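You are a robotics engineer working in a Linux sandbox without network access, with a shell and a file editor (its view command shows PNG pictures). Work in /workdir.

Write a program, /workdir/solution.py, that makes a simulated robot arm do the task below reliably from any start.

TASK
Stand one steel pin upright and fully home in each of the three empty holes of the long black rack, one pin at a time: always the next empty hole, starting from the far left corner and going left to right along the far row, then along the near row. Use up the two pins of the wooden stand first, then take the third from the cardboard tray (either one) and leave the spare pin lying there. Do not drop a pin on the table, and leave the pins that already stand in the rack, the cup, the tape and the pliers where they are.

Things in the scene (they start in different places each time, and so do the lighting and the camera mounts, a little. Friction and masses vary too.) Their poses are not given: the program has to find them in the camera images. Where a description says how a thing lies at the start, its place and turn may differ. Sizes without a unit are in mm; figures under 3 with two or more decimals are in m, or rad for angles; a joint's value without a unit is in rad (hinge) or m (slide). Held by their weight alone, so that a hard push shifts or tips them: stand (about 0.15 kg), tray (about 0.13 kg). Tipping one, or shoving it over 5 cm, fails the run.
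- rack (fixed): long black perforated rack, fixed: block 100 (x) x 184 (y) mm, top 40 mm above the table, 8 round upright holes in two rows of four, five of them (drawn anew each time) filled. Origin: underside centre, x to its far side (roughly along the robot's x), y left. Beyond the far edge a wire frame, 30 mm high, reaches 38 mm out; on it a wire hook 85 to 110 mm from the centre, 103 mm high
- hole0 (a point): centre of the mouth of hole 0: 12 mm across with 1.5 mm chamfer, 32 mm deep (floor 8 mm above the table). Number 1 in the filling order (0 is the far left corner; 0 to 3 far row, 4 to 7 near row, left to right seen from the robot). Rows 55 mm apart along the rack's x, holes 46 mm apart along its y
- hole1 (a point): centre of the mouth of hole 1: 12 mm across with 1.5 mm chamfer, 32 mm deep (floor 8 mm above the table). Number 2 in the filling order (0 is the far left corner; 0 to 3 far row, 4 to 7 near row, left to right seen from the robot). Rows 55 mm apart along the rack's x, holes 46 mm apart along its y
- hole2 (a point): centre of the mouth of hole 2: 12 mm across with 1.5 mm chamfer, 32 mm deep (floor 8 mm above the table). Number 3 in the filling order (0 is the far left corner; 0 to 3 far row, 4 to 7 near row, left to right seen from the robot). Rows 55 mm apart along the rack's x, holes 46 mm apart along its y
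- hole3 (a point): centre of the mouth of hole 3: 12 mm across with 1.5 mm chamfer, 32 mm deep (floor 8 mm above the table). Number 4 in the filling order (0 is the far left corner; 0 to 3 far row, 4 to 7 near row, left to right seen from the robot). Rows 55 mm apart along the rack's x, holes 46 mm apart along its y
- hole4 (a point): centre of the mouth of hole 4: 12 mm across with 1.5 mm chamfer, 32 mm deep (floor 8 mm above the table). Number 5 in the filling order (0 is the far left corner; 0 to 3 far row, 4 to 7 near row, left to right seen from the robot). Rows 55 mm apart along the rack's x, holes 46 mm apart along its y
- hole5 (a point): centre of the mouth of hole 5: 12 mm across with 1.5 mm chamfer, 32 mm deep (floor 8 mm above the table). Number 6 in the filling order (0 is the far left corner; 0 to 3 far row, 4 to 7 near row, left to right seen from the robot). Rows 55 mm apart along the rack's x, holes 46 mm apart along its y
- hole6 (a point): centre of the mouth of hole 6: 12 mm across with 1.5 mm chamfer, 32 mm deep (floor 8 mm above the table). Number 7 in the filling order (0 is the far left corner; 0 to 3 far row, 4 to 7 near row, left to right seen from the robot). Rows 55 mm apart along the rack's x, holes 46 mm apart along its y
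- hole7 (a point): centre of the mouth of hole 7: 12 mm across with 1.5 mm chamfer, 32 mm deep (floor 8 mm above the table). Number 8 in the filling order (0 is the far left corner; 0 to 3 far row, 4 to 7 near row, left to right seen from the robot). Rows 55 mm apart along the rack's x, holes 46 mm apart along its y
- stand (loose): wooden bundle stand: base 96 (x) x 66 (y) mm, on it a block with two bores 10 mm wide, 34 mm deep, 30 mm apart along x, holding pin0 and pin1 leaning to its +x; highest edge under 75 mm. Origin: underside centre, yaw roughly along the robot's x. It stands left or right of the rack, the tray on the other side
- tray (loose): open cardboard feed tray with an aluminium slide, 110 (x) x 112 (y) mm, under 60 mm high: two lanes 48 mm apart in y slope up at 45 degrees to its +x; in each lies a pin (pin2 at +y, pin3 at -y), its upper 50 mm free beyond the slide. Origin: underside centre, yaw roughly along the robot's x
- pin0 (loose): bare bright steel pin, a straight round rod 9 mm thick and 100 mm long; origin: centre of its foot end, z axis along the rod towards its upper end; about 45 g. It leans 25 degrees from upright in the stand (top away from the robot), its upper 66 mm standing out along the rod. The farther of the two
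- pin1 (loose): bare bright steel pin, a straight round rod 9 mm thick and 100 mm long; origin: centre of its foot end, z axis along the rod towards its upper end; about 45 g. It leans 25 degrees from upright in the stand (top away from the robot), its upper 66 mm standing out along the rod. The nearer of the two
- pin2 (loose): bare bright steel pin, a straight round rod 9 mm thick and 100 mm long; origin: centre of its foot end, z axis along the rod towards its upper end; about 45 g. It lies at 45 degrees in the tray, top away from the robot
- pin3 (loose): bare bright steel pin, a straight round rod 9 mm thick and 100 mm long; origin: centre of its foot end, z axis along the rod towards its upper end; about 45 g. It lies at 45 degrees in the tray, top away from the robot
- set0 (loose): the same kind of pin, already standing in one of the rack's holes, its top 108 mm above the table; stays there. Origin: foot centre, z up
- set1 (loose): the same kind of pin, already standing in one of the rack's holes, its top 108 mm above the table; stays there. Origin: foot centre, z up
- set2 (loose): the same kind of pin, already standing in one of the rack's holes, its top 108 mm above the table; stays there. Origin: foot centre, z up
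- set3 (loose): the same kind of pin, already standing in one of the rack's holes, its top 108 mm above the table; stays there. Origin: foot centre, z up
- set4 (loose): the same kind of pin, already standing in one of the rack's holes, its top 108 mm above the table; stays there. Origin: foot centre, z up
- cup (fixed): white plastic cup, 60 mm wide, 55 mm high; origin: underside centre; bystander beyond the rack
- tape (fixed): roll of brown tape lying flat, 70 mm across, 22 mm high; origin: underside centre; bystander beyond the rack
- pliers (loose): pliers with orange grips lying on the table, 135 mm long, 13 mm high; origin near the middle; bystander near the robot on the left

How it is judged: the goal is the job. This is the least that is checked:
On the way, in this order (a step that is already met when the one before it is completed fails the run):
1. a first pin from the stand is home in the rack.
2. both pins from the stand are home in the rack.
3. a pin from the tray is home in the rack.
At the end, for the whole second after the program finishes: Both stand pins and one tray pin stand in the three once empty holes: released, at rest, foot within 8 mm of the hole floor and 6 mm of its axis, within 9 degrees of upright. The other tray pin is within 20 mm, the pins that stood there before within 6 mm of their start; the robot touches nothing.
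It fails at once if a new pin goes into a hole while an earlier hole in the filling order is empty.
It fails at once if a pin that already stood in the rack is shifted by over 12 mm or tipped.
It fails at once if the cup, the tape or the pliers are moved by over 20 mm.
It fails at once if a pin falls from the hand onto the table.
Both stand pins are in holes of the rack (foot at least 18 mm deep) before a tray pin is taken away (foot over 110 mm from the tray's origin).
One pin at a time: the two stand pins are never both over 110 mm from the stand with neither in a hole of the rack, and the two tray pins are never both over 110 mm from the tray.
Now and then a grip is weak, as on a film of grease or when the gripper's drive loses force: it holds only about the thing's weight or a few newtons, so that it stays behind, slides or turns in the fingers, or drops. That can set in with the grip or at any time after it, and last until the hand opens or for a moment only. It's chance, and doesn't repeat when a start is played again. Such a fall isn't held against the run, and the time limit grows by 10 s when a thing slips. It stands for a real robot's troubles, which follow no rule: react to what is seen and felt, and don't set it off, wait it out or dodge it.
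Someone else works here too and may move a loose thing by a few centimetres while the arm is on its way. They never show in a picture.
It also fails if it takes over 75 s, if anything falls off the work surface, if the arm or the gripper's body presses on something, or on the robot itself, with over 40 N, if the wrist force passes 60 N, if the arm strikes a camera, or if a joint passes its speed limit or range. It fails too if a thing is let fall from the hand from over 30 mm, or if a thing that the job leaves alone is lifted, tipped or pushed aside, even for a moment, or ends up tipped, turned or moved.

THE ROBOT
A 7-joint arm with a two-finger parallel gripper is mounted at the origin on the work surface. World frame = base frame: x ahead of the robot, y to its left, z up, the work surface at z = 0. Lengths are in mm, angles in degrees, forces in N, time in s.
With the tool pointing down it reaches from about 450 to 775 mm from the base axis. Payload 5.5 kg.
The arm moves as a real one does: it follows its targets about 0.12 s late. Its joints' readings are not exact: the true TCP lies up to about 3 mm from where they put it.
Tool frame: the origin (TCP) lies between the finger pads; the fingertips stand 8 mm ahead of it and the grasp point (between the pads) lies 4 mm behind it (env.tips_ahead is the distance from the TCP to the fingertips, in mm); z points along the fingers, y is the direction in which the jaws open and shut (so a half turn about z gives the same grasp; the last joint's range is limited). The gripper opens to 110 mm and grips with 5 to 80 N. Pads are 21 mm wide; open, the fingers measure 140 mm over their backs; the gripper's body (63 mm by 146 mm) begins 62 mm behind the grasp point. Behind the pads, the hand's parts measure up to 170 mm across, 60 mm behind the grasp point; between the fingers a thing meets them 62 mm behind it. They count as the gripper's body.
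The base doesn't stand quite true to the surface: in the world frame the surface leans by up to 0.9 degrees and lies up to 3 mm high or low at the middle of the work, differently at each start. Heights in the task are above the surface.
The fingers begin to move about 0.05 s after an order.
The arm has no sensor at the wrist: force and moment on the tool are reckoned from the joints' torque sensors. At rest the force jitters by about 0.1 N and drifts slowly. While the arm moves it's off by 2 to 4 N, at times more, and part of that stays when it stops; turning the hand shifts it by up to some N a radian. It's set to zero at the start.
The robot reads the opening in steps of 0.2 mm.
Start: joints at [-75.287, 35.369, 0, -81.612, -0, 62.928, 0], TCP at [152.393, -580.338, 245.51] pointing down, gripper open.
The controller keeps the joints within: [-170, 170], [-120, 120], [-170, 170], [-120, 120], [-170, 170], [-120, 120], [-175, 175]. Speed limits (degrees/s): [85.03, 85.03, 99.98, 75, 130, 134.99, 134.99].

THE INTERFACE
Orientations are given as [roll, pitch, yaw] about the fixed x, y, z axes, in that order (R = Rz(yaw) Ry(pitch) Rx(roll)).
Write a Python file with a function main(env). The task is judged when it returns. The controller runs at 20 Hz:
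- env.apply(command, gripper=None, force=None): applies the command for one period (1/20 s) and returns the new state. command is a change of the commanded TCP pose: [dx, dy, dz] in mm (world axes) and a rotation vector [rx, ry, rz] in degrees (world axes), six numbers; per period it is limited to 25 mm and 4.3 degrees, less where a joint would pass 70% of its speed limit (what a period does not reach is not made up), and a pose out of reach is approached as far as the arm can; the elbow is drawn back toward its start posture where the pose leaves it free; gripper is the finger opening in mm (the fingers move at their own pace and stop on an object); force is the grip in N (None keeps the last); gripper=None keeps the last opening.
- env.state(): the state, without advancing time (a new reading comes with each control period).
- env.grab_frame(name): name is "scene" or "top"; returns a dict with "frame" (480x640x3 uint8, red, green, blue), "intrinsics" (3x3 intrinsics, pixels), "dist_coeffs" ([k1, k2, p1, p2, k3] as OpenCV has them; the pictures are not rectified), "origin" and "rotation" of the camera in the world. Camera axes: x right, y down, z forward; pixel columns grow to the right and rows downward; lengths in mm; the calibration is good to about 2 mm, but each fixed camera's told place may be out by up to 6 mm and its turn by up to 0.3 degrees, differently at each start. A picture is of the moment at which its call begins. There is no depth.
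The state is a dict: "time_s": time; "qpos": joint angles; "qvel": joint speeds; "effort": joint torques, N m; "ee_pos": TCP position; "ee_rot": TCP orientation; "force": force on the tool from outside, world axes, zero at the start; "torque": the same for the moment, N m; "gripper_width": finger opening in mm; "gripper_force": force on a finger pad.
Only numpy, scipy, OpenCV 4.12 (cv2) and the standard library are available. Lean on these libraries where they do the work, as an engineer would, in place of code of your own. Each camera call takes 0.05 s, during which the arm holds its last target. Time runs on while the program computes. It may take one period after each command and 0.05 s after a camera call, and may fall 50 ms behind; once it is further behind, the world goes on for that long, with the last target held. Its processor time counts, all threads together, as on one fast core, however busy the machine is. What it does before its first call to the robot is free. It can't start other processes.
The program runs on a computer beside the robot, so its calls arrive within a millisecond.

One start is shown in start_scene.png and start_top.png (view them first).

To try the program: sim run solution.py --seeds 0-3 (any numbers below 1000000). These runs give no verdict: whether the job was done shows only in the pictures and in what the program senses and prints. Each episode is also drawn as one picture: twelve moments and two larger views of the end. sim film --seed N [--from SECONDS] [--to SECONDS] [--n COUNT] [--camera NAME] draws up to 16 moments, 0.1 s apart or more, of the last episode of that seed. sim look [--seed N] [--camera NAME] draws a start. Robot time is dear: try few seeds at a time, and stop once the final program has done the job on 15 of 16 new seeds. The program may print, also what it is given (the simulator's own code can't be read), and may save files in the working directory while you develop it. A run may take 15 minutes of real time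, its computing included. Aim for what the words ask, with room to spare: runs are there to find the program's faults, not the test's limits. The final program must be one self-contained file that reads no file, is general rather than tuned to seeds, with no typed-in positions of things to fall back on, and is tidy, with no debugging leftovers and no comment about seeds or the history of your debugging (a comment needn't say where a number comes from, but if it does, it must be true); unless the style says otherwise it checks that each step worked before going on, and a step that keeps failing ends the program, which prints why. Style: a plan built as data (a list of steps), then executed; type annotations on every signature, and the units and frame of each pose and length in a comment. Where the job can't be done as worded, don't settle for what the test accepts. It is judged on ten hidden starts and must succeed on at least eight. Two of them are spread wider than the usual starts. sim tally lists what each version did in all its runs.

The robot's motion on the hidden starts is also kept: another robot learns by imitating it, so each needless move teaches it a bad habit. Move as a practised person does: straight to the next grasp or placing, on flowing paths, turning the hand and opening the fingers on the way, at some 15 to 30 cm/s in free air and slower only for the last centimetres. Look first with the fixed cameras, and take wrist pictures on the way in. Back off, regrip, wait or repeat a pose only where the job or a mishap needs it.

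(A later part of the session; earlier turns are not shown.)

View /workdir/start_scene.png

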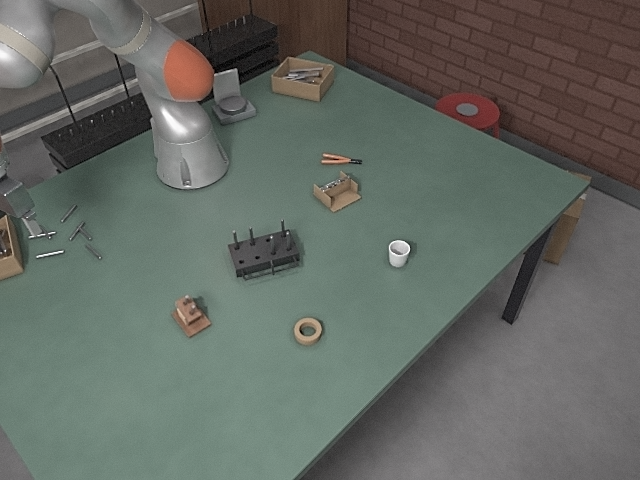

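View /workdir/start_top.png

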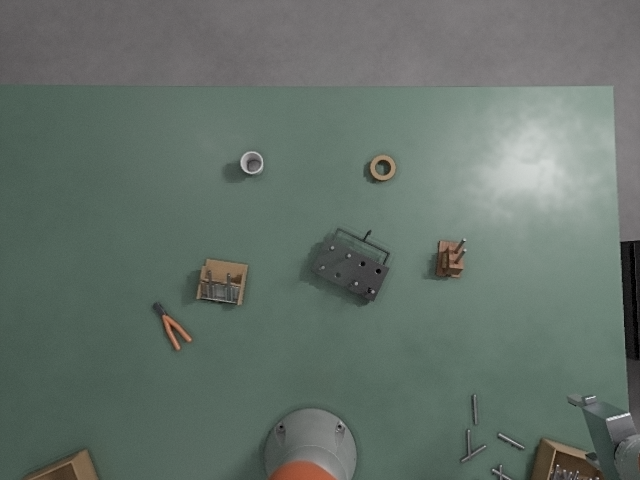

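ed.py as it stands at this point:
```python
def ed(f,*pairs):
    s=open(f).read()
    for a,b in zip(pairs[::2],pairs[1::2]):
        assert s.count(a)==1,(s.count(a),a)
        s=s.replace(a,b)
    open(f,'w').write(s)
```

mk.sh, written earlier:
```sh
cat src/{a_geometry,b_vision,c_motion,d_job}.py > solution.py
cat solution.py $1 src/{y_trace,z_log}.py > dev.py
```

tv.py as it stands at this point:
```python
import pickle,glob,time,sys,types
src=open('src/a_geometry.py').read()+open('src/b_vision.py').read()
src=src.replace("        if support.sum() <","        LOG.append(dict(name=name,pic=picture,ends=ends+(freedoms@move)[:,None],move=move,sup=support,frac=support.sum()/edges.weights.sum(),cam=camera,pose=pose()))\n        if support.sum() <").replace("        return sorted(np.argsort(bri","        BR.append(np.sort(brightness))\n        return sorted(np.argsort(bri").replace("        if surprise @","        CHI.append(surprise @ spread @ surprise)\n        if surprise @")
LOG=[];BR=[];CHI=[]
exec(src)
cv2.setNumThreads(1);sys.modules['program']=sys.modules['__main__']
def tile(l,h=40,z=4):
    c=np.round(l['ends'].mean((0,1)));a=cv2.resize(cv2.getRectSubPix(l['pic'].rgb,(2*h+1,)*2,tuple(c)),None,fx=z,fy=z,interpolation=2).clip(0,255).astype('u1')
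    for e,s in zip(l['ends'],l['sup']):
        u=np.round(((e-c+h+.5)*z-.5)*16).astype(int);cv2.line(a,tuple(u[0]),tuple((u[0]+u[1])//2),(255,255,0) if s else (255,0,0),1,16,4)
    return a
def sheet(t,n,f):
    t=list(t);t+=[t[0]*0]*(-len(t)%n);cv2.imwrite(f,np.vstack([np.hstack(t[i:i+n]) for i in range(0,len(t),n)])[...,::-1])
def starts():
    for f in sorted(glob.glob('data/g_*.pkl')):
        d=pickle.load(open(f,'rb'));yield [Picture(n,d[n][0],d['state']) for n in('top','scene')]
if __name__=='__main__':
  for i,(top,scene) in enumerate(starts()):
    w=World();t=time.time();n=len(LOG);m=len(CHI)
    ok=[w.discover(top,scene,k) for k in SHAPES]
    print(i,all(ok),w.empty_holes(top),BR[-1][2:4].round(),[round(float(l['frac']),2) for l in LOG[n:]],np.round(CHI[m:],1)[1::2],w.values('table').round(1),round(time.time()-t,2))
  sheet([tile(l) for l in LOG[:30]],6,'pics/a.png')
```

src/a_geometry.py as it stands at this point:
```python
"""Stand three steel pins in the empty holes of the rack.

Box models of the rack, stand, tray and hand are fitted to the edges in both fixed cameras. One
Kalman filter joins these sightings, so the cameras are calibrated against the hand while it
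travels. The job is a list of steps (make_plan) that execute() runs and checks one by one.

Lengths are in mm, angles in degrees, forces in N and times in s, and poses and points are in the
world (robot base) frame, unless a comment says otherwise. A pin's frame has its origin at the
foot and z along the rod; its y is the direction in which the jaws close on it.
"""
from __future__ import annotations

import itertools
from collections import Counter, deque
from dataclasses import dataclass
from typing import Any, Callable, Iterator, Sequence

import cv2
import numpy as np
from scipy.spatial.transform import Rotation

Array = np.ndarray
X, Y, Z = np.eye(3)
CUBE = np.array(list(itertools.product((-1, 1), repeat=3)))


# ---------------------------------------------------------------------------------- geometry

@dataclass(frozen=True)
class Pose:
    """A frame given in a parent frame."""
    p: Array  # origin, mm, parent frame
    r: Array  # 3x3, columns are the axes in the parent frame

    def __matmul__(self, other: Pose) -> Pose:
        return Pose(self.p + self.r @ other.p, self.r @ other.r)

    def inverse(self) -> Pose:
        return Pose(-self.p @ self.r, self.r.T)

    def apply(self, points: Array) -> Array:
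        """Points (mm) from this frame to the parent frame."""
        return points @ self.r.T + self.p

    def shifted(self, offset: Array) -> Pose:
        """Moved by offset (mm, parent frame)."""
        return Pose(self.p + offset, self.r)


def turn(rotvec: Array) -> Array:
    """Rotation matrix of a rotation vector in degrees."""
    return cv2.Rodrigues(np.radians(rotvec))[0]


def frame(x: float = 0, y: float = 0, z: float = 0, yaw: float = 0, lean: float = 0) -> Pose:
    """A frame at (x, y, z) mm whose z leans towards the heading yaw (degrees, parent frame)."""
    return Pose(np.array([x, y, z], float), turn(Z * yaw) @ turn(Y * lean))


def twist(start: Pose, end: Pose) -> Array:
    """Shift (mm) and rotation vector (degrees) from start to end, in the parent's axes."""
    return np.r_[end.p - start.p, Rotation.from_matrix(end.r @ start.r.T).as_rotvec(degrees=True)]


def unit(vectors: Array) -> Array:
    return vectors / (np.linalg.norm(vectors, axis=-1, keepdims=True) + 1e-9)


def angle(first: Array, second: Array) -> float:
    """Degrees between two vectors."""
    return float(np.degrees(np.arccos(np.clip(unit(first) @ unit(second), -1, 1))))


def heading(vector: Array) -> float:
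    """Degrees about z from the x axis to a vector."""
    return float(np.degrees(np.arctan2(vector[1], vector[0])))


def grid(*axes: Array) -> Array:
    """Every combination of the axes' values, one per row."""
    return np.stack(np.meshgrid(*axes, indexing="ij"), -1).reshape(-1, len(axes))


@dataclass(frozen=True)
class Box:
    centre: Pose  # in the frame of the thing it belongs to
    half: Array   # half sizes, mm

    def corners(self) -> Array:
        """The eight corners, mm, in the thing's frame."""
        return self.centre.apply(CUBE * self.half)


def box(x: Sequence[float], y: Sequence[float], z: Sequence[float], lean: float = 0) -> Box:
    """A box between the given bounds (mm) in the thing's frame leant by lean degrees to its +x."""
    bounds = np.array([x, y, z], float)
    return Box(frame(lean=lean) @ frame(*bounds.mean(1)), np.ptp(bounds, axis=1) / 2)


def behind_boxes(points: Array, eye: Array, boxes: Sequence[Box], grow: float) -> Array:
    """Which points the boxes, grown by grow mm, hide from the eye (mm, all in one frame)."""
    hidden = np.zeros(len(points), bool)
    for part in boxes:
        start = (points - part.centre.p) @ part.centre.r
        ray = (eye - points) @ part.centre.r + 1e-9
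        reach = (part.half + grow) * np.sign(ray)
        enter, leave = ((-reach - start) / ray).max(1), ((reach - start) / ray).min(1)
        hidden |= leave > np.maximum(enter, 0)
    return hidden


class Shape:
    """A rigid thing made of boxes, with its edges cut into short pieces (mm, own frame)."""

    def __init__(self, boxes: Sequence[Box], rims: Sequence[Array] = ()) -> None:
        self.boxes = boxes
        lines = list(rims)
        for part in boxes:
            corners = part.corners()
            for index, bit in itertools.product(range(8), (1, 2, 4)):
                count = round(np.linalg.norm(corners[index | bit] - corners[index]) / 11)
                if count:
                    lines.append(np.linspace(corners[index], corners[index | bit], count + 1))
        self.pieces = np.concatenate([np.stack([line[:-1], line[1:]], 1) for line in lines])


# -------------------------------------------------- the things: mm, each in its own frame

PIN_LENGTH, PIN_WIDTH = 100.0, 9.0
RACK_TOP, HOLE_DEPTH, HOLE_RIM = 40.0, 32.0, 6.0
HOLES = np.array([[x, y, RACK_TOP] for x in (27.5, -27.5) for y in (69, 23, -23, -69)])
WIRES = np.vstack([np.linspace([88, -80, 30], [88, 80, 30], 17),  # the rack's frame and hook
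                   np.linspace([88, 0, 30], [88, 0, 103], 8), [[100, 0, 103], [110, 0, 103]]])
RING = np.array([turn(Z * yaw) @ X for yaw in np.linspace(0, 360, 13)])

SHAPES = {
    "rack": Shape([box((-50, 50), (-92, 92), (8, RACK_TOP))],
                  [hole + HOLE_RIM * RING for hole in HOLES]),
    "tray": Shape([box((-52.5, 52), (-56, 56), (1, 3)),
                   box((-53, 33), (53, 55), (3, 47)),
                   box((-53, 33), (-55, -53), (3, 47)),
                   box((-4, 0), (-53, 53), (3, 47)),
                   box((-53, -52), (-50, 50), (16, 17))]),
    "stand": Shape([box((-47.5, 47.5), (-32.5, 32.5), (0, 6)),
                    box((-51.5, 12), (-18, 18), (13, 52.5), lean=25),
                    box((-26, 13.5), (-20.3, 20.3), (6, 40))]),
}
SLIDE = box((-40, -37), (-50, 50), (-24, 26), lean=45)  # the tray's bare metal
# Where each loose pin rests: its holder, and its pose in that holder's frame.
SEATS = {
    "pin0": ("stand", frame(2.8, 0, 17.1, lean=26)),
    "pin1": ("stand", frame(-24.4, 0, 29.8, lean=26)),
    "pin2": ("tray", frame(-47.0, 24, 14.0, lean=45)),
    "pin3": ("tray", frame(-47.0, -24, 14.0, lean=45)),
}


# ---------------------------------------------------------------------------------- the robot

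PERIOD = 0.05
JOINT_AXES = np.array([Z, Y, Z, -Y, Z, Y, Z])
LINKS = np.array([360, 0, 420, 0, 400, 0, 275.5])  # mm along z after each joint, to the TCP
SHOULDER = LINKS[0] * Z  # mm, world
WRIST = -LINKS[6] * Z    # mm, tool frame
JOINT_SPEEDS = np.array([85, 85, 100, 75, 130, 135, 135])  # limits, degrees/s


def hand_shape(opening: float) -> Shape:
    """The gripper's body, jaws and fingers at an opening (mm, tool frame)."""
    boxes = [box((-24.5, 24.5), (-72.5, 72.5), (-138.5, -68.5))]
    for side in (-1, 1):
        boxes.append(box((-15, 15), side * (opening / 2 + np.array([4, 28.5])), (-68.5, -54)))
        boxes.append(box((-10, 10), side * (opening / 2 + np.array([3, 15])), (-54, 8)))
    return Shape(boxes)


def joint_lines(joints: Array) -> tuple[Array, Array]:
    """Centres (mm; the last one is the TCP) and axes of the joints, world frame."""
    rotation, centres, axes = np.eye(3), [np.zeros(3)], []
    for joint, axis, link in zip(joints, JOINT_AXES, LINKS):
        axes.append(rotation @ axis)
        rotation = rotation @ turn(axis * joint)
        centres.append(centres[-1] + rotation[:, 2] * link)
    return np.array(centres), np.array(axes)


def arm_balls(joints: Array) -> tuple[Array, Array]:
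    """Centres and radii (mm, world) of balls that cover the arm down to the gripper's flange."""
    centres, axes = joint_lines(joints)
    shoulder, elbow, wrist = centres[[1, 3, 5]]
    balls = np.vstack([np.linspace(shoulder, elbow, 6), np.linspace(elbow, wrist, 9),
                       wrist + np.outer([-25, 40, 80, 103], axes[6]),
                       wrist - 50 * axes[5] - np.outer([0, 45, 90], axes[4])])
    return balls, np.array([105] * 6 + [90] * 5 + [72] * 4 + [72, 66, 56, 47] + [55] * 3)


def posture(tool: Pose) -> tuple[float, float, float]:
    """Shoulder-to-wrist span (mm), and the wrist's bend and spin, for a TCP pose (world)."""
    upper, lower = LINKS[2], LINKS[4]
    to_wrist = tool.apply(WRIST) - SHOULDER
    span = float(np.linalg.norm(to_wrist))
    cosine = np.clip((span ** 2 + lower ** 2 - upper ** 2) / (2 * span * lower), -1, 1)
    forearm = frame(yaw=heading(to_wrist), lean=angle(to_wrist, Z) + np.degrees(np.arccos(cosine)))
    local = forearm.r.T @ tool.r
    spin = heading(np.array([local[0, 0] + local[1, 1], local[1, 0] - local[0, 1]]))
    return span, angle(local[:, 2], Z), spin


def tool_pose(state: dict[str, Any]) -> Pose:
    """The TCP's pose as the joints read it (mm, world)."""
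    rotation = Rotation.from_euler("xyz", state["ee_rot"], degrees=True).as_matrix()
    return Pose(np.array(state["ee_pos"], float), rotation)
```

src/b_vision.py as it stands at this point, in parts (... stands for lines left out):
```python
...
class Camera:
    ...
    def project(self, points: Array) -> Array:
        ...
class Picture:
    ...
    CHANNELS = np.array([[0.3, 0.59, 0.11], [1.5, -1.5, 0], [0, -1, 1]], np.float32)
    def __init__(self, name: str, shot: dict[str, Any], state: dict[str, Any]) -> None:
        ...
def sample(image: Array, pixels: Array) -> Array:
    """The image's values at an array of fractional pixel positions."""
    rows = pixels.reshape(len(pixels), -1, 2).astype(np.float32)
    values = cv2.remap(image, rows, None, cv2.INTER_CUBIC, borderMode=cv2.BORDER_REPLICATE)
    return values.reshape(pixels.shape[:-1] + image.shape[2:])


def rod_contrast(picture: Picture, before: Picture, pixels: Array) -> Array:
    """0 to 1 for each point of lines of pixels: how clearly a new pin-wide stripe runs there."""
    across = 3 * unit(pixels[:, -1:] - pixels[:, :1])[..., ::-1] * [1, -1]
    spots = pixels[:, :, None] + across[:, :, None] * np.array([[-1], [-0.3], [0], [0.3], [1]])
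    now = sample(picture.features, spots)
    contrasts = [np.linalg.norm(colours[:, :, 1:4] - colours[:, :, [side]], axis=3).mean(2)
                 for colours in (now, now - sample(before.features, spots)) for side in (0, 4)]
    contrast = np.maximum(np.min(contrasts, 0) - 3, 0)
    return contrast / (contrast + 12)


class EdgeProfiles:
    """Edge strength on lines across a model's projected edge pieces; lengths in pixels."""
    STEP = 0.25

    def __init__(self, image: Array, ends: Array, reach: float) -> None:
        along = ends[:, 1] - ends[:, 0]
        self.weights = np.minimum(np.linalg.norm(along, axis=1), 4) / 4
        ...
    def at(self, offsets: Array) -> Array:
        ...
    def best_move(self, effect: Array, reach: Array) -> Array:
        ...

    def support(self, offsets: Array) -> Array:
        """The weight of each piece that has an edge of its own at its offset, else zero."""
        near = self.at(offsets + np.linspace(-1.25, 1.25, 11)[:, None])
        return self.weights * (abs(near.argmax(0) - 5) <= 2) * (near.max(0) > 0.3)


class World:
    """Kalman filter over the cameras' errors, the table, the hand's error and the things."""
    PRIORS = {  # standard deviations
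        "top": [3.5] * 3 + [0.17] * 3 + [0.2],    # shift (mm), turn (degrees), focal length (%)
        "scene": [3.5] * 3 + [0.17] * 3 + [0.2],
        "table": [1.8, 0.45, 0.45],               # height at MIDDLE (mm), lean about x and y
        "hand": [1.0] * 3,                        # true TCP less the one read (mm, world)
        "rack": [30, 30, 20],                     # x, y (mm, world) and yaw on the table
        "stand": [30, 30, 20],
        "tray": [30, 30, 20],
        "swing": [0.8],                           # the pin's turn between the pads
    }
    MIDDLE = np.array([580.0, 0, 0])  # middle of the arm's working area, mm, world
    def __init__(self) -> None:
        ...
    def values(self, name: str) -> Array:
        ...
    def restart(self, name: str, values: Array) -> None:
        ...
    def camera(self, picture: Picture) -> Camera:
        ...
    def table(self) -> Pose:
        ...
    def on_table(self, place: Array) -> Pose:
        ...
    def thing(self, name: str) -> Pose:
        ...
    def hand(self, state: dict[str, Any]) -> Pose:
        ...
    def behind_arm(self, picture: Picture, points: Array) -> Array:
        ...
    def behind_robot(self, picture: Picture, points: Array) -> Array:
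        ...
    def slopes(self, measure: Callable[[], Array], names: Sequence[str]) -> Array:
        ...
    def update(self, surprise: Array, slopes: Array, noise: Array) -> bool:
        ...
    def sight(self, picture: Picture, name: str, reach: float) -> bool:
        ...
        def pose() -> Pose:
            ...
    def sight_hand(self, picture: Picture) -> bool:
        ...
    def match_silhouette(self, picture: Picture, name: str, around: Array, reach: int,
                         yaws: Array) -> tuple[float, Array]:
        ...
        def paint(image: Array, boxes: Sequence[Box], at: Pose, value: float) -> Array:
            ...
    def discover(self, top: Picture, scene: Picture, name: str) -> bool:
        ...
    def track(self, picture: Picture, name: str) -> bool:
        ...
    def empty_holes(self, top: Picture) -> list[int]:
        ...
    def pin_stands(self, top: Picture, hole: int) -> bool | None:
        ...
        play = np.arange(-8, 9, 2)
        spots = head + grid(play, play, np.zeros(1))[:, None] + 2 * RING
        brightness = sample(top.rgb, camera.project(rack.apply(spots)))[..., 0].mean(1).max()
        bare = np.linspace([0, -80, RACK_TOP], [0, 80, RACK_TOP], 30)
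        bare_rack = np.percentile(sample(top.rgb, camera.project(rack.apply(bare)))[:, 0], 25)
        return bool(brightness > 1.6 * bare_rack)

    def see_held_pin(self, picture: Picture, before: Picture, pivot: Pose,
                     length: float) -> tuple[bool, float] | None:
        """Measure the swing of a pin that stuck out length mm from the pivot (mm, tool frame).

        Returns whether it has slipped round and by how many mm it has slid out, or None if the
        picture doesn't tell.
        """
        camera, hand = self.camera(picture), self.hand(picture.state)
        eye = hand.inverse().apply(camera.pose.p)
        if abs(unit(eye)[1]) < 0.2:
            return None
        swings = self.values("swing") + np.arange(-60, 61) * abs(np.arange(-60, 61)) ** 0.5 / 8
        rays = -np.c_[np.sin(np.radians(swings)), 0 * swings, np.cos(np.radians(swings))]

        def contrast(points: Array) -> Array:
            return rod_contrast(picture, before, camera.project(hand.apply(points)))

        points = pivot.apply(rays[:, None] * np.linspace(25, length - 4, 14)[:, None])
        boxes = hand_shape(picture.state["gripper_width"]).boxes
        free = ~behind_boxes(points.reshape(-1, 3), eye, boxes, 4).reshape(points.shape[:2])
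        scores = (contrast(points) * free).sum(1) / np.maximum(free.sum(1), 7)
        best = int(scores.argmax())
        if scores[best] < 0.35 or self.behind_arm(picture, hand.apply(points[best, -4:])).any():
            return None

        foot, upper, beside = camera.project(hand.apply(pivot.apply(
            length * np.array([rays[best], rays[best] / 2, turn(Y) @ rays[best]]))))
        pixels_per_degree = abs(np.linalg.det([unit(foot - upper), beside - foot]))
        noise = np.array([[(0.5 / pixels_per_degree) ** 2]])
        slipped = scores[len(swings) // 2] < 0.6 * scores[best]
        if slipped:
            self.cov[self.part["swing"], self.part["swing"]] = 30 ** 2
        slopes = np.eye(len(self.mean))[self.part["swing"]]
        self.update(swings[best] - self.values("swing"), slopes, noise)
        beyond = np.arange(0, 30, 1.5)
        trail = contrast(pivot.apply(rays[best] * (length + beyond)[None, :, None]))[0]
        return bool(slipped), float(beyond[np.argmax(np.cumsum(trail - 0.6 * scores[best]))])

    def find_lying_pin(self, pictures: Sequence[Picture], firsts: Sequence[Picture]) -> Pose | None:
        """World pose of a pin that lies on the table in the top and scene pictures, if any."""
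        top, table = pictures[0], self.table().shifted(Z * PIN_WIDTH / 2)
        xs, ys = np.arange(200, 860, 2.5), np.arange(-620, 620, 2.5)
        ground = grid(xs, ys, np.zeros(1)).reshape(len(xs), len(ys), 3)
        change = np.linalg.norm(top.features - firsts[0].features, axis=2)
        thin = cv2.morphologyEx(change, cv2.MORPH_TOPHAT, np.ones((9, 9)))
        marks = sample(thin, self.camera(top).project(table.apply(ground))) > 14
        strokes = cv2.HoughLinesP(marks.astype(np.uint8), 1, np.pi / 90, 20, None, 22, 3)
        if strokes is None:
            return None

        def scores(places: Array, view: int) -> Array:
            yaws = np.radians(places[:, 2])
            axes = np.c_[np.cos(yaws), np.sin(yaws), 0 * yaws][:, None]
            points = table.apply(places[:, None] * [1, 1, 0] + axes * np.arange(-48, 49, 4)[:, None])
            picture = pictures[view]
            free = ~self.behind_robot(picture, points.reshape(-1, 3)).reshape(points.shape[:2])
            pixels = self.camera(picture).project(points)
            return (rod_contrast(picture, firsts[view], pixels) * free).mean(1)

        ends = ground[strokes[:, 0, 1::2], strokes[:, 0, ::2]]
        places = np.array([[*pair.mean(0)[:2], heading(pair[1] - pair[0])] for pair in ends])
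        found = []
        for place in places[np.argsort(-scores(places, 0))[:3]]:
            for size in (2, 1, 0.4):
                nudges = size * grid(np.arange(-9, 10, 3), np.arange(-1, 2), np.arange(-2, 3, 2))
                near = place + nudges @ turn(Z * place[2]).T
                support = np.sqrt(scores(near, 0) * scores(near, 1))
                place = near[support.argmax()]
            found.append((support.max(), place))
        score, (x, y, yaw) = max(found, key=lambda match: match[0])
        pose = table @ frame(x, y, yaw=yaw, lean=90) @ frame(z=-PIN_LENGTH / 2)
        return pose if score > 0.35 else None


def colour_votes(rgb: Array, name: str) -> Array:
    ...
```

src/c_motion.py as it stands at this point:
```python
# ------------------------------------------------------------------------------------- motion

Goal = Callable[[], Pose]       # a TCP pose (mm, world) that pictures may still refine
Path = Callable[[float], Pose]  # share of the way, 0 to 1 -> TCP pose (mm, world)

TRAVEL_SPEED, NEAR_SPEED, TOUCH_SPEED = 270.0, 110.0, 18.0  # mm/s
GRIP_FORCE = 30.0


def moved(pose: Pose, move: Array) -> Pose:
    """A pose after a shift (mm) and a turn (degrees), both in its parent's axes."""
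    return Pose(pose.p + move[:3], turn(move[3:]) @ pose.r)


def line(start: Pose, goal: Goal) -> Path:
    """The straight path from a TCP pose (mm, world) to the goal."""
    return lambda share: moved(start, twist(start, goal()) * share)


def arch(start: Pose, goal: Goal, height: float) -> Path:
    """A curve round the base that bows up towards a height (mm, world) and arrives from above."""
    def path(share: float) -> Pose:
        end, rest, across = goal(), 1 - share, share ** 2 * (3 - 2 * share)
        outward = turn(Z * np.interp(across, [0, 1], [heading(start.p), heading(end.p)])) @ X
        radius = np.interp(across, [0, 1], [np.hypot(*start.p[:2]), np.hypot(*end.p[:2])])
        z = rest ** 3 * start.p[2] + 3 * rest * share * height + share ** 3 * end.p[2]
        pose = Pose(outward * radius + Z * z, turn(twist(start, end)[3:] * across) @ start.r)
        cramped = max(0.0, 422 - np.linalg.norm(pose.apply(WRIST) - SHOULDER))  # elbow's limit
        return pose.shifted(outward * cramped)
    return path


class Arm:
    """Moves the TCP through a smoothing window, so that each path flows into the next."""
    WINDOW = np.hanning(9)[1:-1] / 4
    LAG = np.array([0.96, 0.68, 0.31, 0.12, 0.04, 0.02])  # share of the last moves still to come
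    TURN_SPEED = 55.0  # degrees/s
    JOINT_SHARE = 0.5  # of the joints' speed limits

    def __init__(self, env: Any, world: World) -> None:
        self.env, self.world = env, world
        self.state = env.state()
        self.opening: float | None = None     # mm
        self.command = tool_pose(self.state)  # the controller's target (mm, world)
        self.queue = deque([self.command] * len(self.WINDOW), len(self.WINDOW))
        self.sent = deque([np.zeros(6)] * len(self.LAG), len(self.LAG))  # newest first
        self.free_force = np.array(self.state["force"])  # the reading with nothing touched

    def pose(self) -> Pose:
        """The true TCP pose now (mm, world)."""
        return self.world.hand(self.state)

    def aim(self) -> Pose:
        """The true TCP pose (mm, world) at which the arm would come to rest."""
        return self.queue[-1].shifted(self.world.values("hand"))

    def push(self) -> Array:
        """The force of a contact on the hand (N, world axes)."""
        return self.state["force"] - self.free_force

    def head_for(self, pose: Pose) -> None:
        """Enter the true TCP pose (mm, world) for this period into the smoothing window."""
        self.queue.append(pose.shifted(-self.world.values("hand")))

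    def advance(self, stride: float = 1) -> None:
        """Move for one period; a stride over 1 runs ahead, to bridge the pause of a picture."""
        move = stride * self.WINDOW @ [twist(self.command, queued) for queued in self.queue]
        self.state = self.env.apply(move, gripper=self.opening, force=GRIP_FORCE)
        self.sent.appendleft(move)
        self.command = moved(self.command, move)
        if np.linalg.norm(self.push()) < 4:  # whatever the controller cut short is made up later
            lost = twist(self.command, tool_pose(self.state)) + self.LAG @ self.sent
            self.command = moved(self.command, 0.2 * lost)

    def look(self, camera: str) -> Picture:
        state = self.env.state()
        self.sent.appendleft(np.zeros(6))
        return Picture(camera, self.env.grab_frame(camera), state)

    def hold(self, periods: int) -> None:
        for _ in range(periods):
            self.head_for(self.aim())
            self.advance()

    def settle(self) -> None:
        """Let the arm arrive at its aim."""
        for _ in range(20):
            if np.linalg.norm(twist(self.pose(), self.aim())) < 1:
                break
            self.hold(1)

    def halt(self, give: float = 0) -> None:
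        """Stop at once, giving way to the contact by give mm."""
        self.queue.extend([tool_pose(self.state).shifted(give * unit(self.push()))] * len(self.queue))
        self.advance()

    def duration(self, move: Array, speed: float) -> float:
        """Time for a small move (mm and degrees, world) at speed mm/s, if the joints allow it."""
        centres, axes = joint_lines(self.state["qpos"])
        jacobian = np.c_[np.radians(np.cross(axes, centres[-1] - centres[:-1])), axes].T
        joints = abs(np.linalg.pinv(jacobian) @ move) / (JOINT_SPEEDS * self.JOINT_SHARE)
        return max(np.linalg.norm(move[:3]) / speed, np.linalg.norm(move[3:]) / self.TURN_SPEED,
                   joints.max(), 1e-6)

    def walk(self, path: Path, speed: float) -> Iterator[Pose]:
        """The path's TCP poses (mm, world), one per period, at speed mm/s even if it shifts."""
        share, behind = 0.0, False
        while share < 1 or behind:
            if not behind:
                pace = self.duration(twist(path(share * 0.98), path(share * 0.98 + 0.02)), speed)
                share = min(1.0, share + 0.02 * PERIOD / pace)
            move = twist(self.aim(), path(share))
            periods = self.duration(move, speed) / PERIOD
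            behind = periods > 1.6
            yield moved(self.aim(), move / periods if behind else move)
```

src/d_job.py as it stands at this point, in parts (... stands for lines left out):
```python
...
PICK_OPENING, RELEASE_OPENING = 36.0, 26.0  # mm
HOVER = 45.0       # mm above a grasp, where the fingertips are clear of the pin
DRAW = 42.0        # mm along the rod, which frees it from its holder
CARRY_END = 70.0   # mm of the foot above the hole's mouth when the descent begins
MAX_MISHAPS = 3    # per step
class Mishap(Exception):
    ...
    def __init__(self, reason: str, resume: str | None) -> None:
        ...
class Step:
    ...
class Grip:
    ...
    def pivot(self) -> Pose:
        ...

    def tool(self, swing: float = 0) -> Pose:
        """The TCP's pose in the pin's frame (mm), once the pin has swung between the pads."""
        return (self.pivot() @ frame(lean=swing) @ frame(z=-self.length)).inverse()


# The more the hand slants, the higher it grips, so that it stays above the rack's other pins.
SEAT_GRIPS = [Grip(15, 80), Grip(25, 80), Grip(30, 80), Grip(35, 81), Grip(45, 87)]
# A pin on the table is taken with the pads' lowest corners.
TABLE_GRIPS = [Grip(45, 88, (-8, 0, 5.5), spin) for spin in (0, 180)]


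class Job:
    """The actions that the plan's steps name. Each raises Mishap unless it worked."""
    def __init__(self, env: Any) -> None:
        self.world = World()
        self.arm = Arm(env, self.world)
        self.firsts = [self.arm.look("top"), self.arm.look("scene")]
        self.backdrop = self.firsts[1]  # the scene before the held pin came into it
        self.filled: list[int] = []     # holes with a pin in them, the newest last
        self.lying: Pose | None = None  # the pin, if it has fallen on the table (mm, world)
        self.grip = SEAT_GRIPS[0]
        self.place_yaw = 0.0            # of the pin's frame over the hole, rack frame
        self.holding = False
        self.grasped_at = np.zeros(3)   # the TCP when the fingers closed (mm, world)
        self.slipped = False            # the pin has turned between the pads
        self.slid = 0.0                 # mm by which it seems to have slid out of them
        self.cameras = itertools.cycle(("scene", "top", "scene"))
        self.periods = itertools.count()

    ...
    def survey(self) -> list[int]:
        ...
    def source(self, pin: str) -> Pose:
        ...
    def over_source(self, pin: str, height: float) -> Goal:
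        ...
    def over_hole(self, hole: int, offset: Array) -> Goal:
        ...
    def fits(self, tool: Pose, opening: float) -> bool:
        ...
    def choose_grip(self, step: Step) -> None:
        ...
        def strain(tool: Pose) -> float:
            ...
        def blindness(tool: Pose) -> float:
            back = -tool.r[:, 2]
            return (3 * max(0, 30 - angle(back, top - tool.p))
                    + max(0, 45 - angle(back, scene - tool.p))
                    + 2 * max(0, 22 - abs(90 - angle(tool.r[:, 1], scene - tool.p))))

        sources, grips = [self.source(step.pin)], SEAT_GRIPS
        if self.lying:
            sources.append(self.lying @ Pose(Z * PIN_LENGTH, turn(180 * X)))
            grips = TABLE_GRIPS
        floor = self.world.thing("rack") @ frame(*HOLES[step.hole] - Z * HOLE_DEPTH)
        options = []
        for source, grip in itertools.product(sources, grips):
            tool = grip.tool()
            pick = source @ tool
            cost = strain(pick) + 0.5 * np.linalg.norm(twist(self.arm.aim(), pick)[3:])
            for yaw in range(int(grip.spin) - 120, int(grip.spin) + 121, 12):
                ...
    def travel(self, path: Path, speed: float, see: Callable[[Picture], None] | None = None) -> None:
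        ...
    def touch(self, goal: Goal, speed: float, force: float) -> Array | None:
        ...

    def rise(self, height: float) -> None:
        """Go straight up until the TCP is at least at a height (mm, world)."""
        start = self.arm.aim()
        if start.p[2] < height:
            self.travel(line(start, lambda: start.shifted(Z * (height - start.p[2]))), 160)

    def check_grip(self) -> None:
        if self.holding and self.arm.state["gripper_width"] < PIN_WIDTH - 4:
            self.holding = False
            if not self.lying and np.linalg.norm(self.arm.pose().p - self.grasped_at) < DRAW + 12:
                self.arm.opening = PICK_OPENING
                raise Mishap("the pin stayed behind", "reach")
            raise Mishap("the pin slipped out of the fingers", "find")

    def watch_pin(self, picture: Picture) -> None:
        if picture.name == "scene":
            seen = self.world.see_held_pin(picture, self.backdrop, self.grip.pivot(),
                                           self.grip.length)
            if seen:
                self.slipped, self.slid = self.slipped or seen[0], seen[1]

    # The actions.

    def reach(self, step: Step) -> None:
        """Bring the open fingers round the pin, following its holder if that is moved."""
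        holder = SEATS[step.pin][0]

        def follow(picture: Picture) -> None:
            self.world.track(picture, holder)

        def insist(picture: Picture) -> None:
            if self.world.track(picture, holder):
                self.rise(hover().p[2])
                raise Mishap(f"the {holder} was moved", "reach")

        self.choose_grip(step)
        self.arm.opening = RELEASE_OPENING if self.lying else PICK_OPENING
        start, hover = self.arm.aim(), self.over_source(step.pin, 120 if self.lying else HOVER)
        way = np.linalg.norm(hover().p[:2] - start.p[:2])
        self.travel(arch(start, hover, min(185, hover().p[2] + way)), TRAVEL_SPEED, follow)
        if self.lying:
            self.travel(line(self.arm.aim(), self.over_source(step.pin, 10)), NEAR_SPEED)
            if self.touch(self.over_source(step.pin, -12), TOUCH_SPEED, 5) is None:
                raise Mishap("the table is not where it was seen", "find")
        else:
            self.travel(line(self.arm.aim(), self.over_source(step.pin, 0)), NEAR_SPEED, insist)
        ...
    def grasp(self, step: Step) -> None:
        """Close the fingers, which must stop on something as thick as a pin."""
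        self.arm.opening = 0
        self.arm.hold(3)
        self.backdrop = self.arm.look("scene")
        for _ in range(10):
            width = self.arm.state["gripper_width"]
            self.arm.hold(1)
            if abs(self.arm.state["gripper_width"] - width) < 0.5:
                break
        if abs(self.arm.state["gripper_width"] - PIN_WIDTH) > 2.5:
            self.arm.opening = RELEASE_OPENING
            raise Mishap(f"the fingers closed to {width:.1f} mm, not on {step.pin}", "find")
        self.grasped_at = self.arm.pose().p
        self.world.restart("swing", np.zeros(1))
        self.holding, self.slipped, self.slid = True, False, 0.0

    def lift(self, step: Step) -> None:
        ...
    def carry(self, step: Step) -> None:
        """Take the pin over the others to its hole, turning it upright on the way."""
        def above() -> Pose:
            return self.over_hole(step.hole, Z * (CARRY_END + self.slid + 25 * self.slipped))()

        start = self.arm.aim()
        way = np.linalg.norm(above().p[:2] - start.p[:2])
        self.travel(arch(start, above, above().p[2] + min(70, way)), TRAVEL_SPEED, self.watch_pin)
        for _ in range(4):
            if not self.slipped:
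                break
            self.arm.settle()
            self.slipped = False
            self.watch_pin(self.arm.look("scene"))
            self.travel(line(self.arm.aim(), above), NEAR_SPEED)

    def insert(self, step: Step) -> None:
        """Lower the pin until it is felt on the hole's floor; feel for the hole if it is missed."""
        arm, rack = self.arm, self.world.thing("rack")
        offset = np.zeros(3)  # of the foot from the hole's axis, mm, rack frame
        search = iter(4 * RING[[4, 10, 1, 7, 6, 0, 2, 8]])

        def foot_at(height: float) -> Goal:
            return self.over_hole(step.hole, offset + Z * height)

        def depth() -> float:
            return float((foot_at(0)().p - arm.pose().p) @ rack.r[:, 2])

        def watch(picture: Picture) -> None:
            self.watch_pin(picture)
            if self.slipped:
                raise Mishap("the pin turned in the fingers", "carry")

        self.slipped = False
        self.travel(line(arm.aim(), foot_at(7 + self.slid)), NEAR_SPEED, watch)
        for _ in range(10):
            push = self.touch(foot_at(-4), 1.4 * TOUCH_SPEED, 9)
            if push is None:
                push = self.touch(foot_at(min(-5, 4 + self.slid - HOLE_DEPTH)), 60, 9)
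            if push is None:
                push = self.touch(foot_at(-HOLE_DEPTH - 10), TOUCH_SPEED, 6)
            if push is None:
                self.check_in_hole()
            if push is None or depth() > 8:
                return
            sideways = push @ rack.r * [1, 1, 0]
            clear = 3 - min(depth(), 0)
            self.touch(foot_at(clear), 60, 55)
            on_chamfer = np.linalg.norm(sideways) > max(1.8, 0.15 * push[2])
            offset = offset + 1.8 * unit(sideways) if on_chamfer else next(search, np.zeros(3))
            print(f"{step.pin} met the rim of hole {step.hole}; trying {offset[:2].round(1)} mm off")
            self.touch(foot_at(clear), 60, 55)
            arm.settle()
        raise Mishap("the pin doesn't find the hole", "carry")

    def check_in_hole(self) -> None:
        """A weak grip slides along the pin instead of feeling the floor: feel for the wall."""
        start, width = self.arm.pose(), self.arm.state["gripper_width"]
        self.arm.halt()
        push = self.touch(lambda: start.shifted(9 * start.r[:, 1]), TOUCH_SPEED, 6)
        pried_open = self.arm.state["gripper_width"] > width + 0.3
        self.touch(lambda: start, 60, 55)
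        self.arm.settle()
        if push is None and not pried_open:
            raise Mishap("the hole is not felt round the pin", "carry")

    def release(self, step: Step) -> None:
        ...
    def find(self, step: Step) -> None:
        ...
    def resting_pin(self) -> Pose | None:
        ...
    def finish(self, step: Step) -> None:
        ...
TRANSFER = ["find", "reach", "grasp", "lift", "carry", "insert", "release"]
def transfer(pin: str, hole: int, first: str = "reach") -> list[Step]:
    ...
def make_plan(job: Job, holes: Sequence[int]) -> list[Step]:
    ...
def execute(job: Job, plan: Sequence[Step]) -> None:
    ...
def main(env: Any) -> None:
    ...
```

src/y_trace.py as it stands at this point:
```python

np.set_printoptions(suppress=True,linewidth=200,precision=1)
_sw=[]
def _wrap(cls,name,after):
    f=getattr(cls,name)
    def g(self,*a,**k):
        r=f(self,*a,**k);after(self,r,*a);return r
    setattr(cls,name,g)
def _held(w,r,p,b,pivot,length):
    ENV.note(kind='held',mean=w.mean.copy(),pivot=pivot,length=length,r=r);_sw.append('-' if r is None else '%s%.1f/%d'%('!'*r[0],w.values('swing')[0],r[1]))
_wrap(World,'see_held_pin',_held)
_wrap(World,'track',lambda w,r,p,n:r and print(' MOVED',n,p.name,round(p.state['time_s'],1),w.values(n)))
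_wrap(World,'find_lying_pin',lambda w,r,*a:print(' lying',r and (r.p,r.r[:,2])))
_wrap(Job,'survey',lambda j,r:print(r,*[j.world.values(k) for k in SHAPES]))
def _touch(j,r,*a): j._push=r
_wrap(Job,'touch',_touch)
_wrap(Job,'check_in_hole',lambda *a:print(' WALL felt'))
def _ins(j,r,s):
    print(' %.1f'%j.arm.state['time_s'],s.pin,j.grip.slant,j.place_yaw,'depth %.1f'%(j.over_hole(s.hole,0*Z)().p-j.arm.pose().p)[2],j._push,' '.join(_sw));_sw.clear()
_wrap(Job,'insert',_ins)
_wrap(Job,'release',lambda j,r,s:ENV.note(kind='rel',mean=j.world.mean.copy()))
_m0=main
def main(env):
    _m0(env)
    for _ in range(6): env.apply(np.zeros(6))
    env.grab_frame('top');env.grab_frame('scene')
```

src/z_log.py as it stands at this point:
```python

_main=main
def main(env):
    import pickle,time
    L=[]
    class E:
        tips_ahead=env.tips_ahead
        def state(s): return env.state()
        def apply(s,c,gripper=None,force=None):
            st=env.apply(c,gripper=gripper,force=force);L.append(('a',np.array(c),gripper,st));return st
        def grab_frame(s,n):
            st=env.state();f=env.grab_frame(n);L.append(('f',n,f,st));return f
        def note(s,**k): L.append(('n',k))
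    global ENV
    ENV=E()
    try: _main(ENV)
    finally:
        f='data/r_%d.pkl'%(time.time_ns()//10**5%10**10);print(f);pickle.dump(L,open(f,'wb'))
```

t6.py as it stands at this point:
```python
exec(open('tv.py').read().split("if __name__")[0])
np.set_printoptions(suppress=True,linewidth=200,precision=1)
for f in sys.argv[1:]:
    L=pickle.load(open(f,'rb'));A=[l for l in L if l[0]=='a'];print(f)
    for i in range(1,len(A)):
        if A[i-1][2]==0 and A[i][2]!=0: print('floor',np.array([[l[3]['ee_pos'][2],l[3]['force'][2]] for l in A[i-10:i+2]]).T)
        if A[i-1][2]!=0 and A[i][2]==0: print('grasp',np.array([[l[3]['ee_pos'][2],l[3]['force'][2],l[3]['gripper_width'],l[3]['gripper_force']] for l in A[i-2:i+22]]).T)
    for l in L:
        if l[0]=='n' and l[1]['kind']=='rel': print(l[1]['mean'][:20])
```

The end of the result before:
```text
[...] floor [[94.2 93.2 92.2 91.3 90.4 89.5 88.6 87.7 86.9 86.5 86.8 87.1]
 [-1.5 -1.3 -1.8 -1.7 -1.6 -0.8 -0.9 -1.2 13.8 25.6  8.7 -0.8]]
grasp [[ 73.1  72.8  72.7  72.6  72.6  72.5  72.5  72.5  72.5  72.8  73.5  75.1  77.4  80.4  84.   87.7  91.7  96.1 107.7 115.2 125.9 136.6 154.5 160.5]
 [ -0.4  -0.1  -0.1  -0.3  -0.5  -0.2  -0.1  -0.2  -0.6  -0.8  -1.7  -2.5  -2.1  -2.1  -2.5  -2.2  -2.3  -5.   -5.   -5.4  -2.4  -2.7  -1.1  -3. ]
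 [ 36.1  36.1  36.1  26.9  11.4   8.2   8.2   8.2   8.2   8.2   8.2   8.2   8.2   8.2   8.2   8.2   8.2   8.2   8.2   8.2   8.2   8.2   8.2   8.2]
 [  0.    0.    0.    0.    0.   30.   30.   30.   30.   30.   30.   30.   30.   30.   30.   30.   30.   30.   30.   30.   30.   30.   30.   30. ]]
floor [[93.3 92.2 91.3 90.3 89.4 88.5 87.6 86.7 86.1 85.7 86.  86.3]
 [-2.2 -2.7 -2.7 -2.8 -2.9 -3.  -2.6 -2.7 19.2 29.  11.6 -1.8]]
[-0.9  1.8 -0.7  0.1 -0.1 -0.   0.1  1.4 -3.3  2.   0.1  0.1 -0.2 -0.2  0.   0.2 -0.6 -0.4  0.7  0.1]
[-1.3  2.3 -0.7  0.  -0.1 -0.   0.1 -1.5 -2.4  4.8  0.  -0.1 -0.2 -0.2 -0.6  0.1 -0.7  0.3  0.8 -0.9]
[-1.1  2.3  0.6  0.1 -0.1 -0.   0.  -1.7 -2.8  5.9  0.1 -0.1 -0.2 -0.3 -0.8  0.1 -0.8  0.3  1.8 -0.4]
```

```bash
cd /workdir; export OMP_NUM_THREADS=1; python3 - <<'E'
from ed import ed
ed('src/a_geometry.py',"frame(2.8, 0, 17.1,","frame(3.8, 0, 19.2,","frame(-24.4, 0, 29.8,","frame(-23.3, 0, 32.0,",
"frame(-47.0, 24, 14.0,","frame(-46.5, 24, 14.5,","frame(-47.0, -24, 14.0,","frame(-46.5, -24, 14.5,")
s=open('src/b_vision.py').read()
a=s.index('def rod_contrast');b=s.index('class EdgeProfiles')
s=s[:a]+'''def rod_contrast(picture: Picture, earlier: Sequence[Picture], pixels: Array) -> Array:
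    """0 to 1 for each point of lines of pixels: how clearly a new pin-wide stripe runs there."""
    across = 3 * unit(pixels[:, -1:] - pixels[:, :1])[..., ::-1] * [1, -1]
    spots = pixels[:, :, None] + across[:, :, None] * np.array([[-1], [-0.3], [0], [0.3], [1]])
    now = sample(picture.features, spots)
    layers = [now]
    for other in earlier:
        before = sample(other.features, spots)
        exposure = np.median((now[..., :1] + 20) / (abs(before[..., :1]) + 20), (1, 2), keepdims=True)
        layers.append(now - exposure * before)
    contrasts = [np.linalg.norm(layer[:, :, 1:4] - layer[:, :, [side]], axis=3).mean(2)
                 for layer in layers for side in (0, 4)]
    contrast = np.maximum(np.min(contrasts, 0) - 4, 0)
    return contrast / (contrast + 12)


'''+s[b:]
a=s.index('    def see_held_pin');b=s.index('    def find_lying_pin')
s=s[:a]+'''    def see_held_pin(self, picture: Picture, earlier: Sequence[Picture], pivot: Pose,
                     length: float, swings: Array) -> HeldPin | None:
        """Find, among the swings, a pin that stuck out length mm from a pivot (mm, tool frame)."""
        camera, hand = self.camera(picture), self.hand(picture.state)
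        swings = np.append(self.values("swing"), swings)
        rays = -np.c_[np.sin(np.radians(swings)), 0 * swings, np.cos(np.radians(swings))]
        points = pivot.apply(rays[:, None] * np.linspace(25, length - 4, 14)[:, None])
        pixels = camera.project(hand.apply(points))
        free = ~behind_boxes(points.reshape(-1, 3), hand.inverse().apply(camera.pose.p),
                             hand_shape(picture.state["gripper_width"]).boxes, 4)
        free = free.reshape(points.shape[:2])
        scores = (rod_contrast(picture, earlier, pixels) * free).sum(1) / np.maximum(free.sum(1), 7)
        best = int(scores.argmax())
        shown = free.mean(1) * np.linalg.norm(pixels[:, -1] - pixels[:, 0], axis=1)  # pixels
        foot, upper, beside = camera.project((hand @ pivot).apply(
            length * np.array([rays[best], rays[best] / 2, turn(Y) @ rays[best]])))
        pixels_per_degree = abs(np.linalg.det([unit(foot - upper), beside - foot]))
        if (scores[best] < 0.35 or shown[best] < 5.5 or pixels_per_degree < 0.1
                or self.behind_arm(picture, hand.apply(points[best, -4:])).any()):
            return None
        beyond = np.arange(0, 27, 1.5)
        trail = camera.project((hand @ pivot).apply(rays[best] * (length + beyond)[None, :, None]))
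        slid = beyond[np.cumsum(rod_contrast(picture, earlier, trail) - 0.65 * scores[best]).argmax()]
        off = abs(swings[best] - swings[0]) * pixels_per_degree
        return HeldPin(swings[best], 0.5 / pixels_per_degree, slid,
                       off > 1.2 and scores[0] < 0.75 * scores[best])

    def take_swing(self, seen: HeldPin) -> None:
        """Take in a sighting of the held pin, afresh if it has slipped round."""
        part = self.part["swing"]
        if seen.turned:
            self.cov[part, part] = 45 ** 2
        self.update(seen.swing - self.mean[part], np.eye(len(self.mean))[part],
                    np.array([[seen.doubt ** 2]]))

'''+s[b:]
open('src/b_vision.py','w').write(s)
ed('src/b_vision.py','class World:','''@dataclass(frozen=True)
class HeldPin:
    """What one picture shows of the pin between the pads."""
    swing: float  # degrees it has turned since the grasp
    doubt: float  # standard deviation of that
    slid: float   # mm it has slid out
    turned: bool  # it is clearly not at the swing that was expected


class World:''',"firsts[view], pixels","[firsts[view]], pixels")
ed('src/c_motion.py',"270.0, 110.0, 18.0","270.0, 110.0, 15.0","GRIP_FORCE = 30.0","LIGHT_GRIP, FIRM_GRIP = 24.0, 70.0  # N; a light grip lets the pin give way in a knock",
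"force=GRIP_FORCE","force=self.squeeze","        self.command = tool_pose(self.state)  #","        self.squeeze = LIGHT_GRIP\n        self.command = tool_pose(self.state)  #")
s=open('src/d_job.py').read()
a=s.index('    def check_grip');b=s.index('    # The actions.')
s=s[:a]+'''    def check_grip(self) -> None:
        """Squeeze harder if the pads' force sags; raise Mishap if the pin is gone."""
        if not self.holding:
            return
        if self.arm.state["gripper_force"] < 0.7 * LIGHT_GRIP:
            self.mistrust_grip()
        if self.arm.state["gripper_width"] < PIN_WIDTH - 4:
            self.holding = False
            if not self.lying and np.linalg.norm(self.arm.pose().p - self.grasped_at.p) < 80:
                raise Mishap("the pin stayed behind", "reach")
            raise Mishap("the pin slipped out of the fingers", "find")

    def mistrust_grip(self) -> None:
        self.arm.squeeze, self.margin = FIRM_GRIP, 25.0

    def watch_pin(self, picture: Picture) -> None:
        """Follow the pin between the pads; a slip counts once two pictures agree on it."""
        if picture.name != "scene":
            return
        lean = angle((self.grasped_at @ self.grip.pivot()).r[:, 2], Z)  # gravity can undo this much
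        seen = self.world.see_held_pin(picture, [self.firsts[1], self.backdrop], self.grip.pivot(),
                                       self.grip.length, np.arange(-lean - 10, 10, 0.5))
        if seen is None:
            return
        last, self.last_seen = self.last_seen, seen
        turned = seen.turned and last is not None and last.turned
        if turned or not seen.turned:
            self.world.take_swing(seen)
        if turned or (last is not None and min(seen.slid, last.slid) > 7):
            self.mistrust_grip()

    def pin_in_doubt(self) -> bool:
        return self.last_seen is not None and self.last_seen.turned

'''+s[b:]
a=s.index('        def above()');b=s.index('    def insert')
s=s[:a]+'''        def above() -> Pose:
            return self.over_hole(step.hole, Z * (CARRY_END + self.margin))()

        start = self.arm.aim()
        way = np.linalg.norm(above().p[:2] - start.p[:2])
        self.travel(arch(start, above, above().p[2] + min(70, way)), TRAVEL_SPEED, self.watch_pin)
        for _ in range(4):
            if not self.pin_in_doubt():
                break
            self.arm.settle()
            self.watch_pin(self.arm.look("scene"))
            self.travel(line(self.arm.aim(), above), NEAR_SPEED)
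        self.last_seen = None

'''+s[b:]
open('src/d_job.py','w').write(s)
ed('src/d_job.py','''        self.grasped_at = np.zeros(3)   # the TCP when the fingers closed (mm, world)
        self.slipped = False            # the pin has turned between the pads
        self.slid = 0.0                 # mm by which it seems to have slid out of them
''','''        self.grasped_at = frame()       # the TCP when the fingers closed (mm, world)
        self.margin = 0.0               # mm by which the pin may have slid out of them
        self.last_seen: HeldPin | None = None
''',"self.grasped_at = self.arm.pose().p","self.grasped_at = self.arm.pose()",
"        self.holding, self.slipped, self.slid = True, False, 0.0\n","        self.holding, self.margin, self.last_seen = True, 8.0 if self.lying else 0.0, None\n",
"        self.arm.opening = 0\n","        self.arm.opening, self.arm.squeeze = 0, FIRM_GRIP if self.lying else LIGHT_GRIP\n",
'''            self.watch_pin(picture)
            if self.slipped:
''','''            swing = self.world.values("swing")[0]
            self.watch_pin(picture)
            if abs(self.world.values("swing")[0] - swing) > 8:
''',"        self.slipped = False\n        self.travel(line(arm.aim(), foot_at(7 + self.slid))","        self.travel(line(arm.aim(), foot_at(8 + self.margin))","4 + self.slid - HOLE_DEPTH","5 + self.margin - HOLE_DEPTH",
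"1.4 * TOUCH_SPEED","1.5 * TOUCH_SPEED","TOUCH_SPEED, 6)\n            if push is None:\n                self.check","TOUCH_SPEED, 5)\n            if push is None:\n                self.check",
"[Grip(15, 80), Grip(25, 80), Grip(30, 80), Grip(35, 81), Grip(45, 87)]","[Grip(15, 77), Grip(25, 77), Grip(32, 78), Grip(38, 82), Grip(45, 87)]",
"            for yaw in range(int(","            cost += 3 * grip.length  # a deep grip leaves a slipping pin more room\n            for yaw in range(int(")
ed('src/y_trace.py',"b,pivot,length):","b,pivot,length,sw):","('!'*r[0],w.values('swing')[0],r[1])","('!'*bool(r.turned),r.swing,r.slid)","r=r);","r=r and (int(r.turned),float(r.swing),float(r.slid)));",
"_m0=main","_mg=Job.mistrust_grip\ndef _mg2(j):\n    if j.margin<20: print(' mistrust %.1f'%j.arm.state['time_s'],j.arm.state['gripper_force'])\n    _mg(j)\nJob.mistrust_grip=_mg2\n_mi=Mishap.__init__\nMishap.__init__=lambda s,r,n:_mi(s,r+' @%.1f'%ENV.state()['time_s'],n)\n_m0=main")
ed('src/z_log.py',"pickle.dump(L,open(f,'wb'))","[pickle.dump(L[i:i+250],open(f+'.%d'%(i//250),'wb')) for i in range(0,len(L),250)]")
for f in('t5.py','t6.py'): ed(f,"pickle.load(open(f,'rb'))","load(f)")
ed('tv.py',"def starts","def load(f): return sum((pickle.load(open(g,'rb')) for g in sorted(glob.glob(f+'*'))),[])\ndef starts")
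E
rm data/r_*; df -h . | tail -1; bash mk.sh; sim run dev.py --seeds 5-8 | tee data/out.txt
```

```text
/dev/vda        252G  2.4G   79G   3% /
seed 5: ran (30.25 s, 0.55 s of it while the program computed)
  peaks (forces smoothed over 0.04 s; joint_speed as a share of its limit): {'wrist_N': 15.42, 'joint_speed': 0.63}
  printed:
    [0, 3, 6] [661.4 -66.   -4.7] [ 583.6 -281.4   -5.4] [466.3 314.4  -5. ]
     mistrust 7.1 23.98483157157898
     12.6 pin1 45 0 depth 34.0 [-3.3 -0.7 11.9] -4.2/7 4.8/24 7.8/3 0.8/3 1.8/4 1.8/3
     20.4 pin0 38 12 depth 32.8 [-1.4  0.1 12.4] -4.7/6 -1.4/4 5.3/3 -0.7/6 -0.7/4 -0.2/4 - 0.8/3
     27.4 pin2 38 0 depth 33.1 [-1.3  0.2  7.5] !-32.7/0 - - -1.2/4 0.8/4 0.8/6
    Done: three pins are home.
    data/r_2157565251.pkl
seed 6: ran (26.31 s, 0.36 s of it while the program computed)
  peaks (forces smoothed over 0.04 s; joint_speed as a share of its limit): {'wrist_N': 19.29, 'joint_speed': 0.62}
  printed:
    [0, 1, 3] [598.7 -35.   -5.2] [ 469.8 -262.6    1.1] [622.5 282.5   8.5]
     9.9 pin1 38 12 depth 32.3 [-0.   0.4  7.2] - 0.0/4 -0.7/3 -1.2/1
     16.8 pin0 38 12 depth 30.8 [ 0.5 -1.1  7.7] - 0.0/7 -1.1/6 -0.6/6 - -1.6/3
     23.5 pin2 32 24 depth 34.4 [-0.7 -0.4 16.5] - - - 1.8/4
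    Done: three pins are home.
    data/r_2157533452.pkl
seed 7: ran (25.88 s, 0.33 s of it while the program computed)
  peaks (forces smoothed over 0.04 s; joint_speed as a share of its limit): {'wrist_N': 16.83, 'joint_speed': 0.67}
  printed:
    [2, 5, 7] [657.2 122.5  18. ] [603.8 319.  -24.9] [ 476.6 -231.7    1.6]
     8.1 pin1 38 -36 depth 32.1 [-0.5 -0.7 13.1] - - -0.3/4 -0.8/3 -0.3/4 0.2/3
     15.8 pin0 38 -12 depth 30.6 [-0.4  0.8 12.2] - - -0.2/4 -0.7/4 -0.2/4 -1.2/0
     23.1 pin3 38 -36 depth 35.9 [-1.  -0.1 14. ] - - - 0.6/1 3.6/3
    Done: three pins are home.
    data/r_2157479324.pkl
seed 8: ran (29.27 s, 0.32 s of it while the program computed)
  peaks (forces smoothed over 0.04 s; joint_speed as a share of its limit): {'wrist_N': 23.32, 'joint_speed': 0.63}
  printed:
    [1, 3, 7] [472.8 -37.6  -5.8] [ 542.9 -265.7  -19.1] [503.4 357.8   9.8]
     10.4 pin1 25 60 depth 30.9 [-0.5 -0.5 18.9] !-3.8/3 -3.8/3 -2.3/4 -2.3/4 -2.8/0 -0.8/3
     18.5 pin0 25 48 depth 29.4 [ 0.6 -0.  13.9] -1.9/13 !3.1/3 -0.9/6 -0.9/6 -1.9/4 -1.4/6 -0.9/4 -0.4/3
     26.5 pin2 32 72 depth 36.3 [ 0.2  0.2 12.5] - - - - -0.0/1 0.5/0
    Done: three pins are home.
    data/r_2157789709.pkl
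seed 5 drawn, picture: /workdir/pics/film_40_5.png
seed 6 drawn, picture: /workdir/pics/film_40_6.png
seed 7 drawn, picture: /workdir/pics/film_40_7.png
seed 8 drawn, picture: /workdir/pics/film_40_8.png
4 run
```

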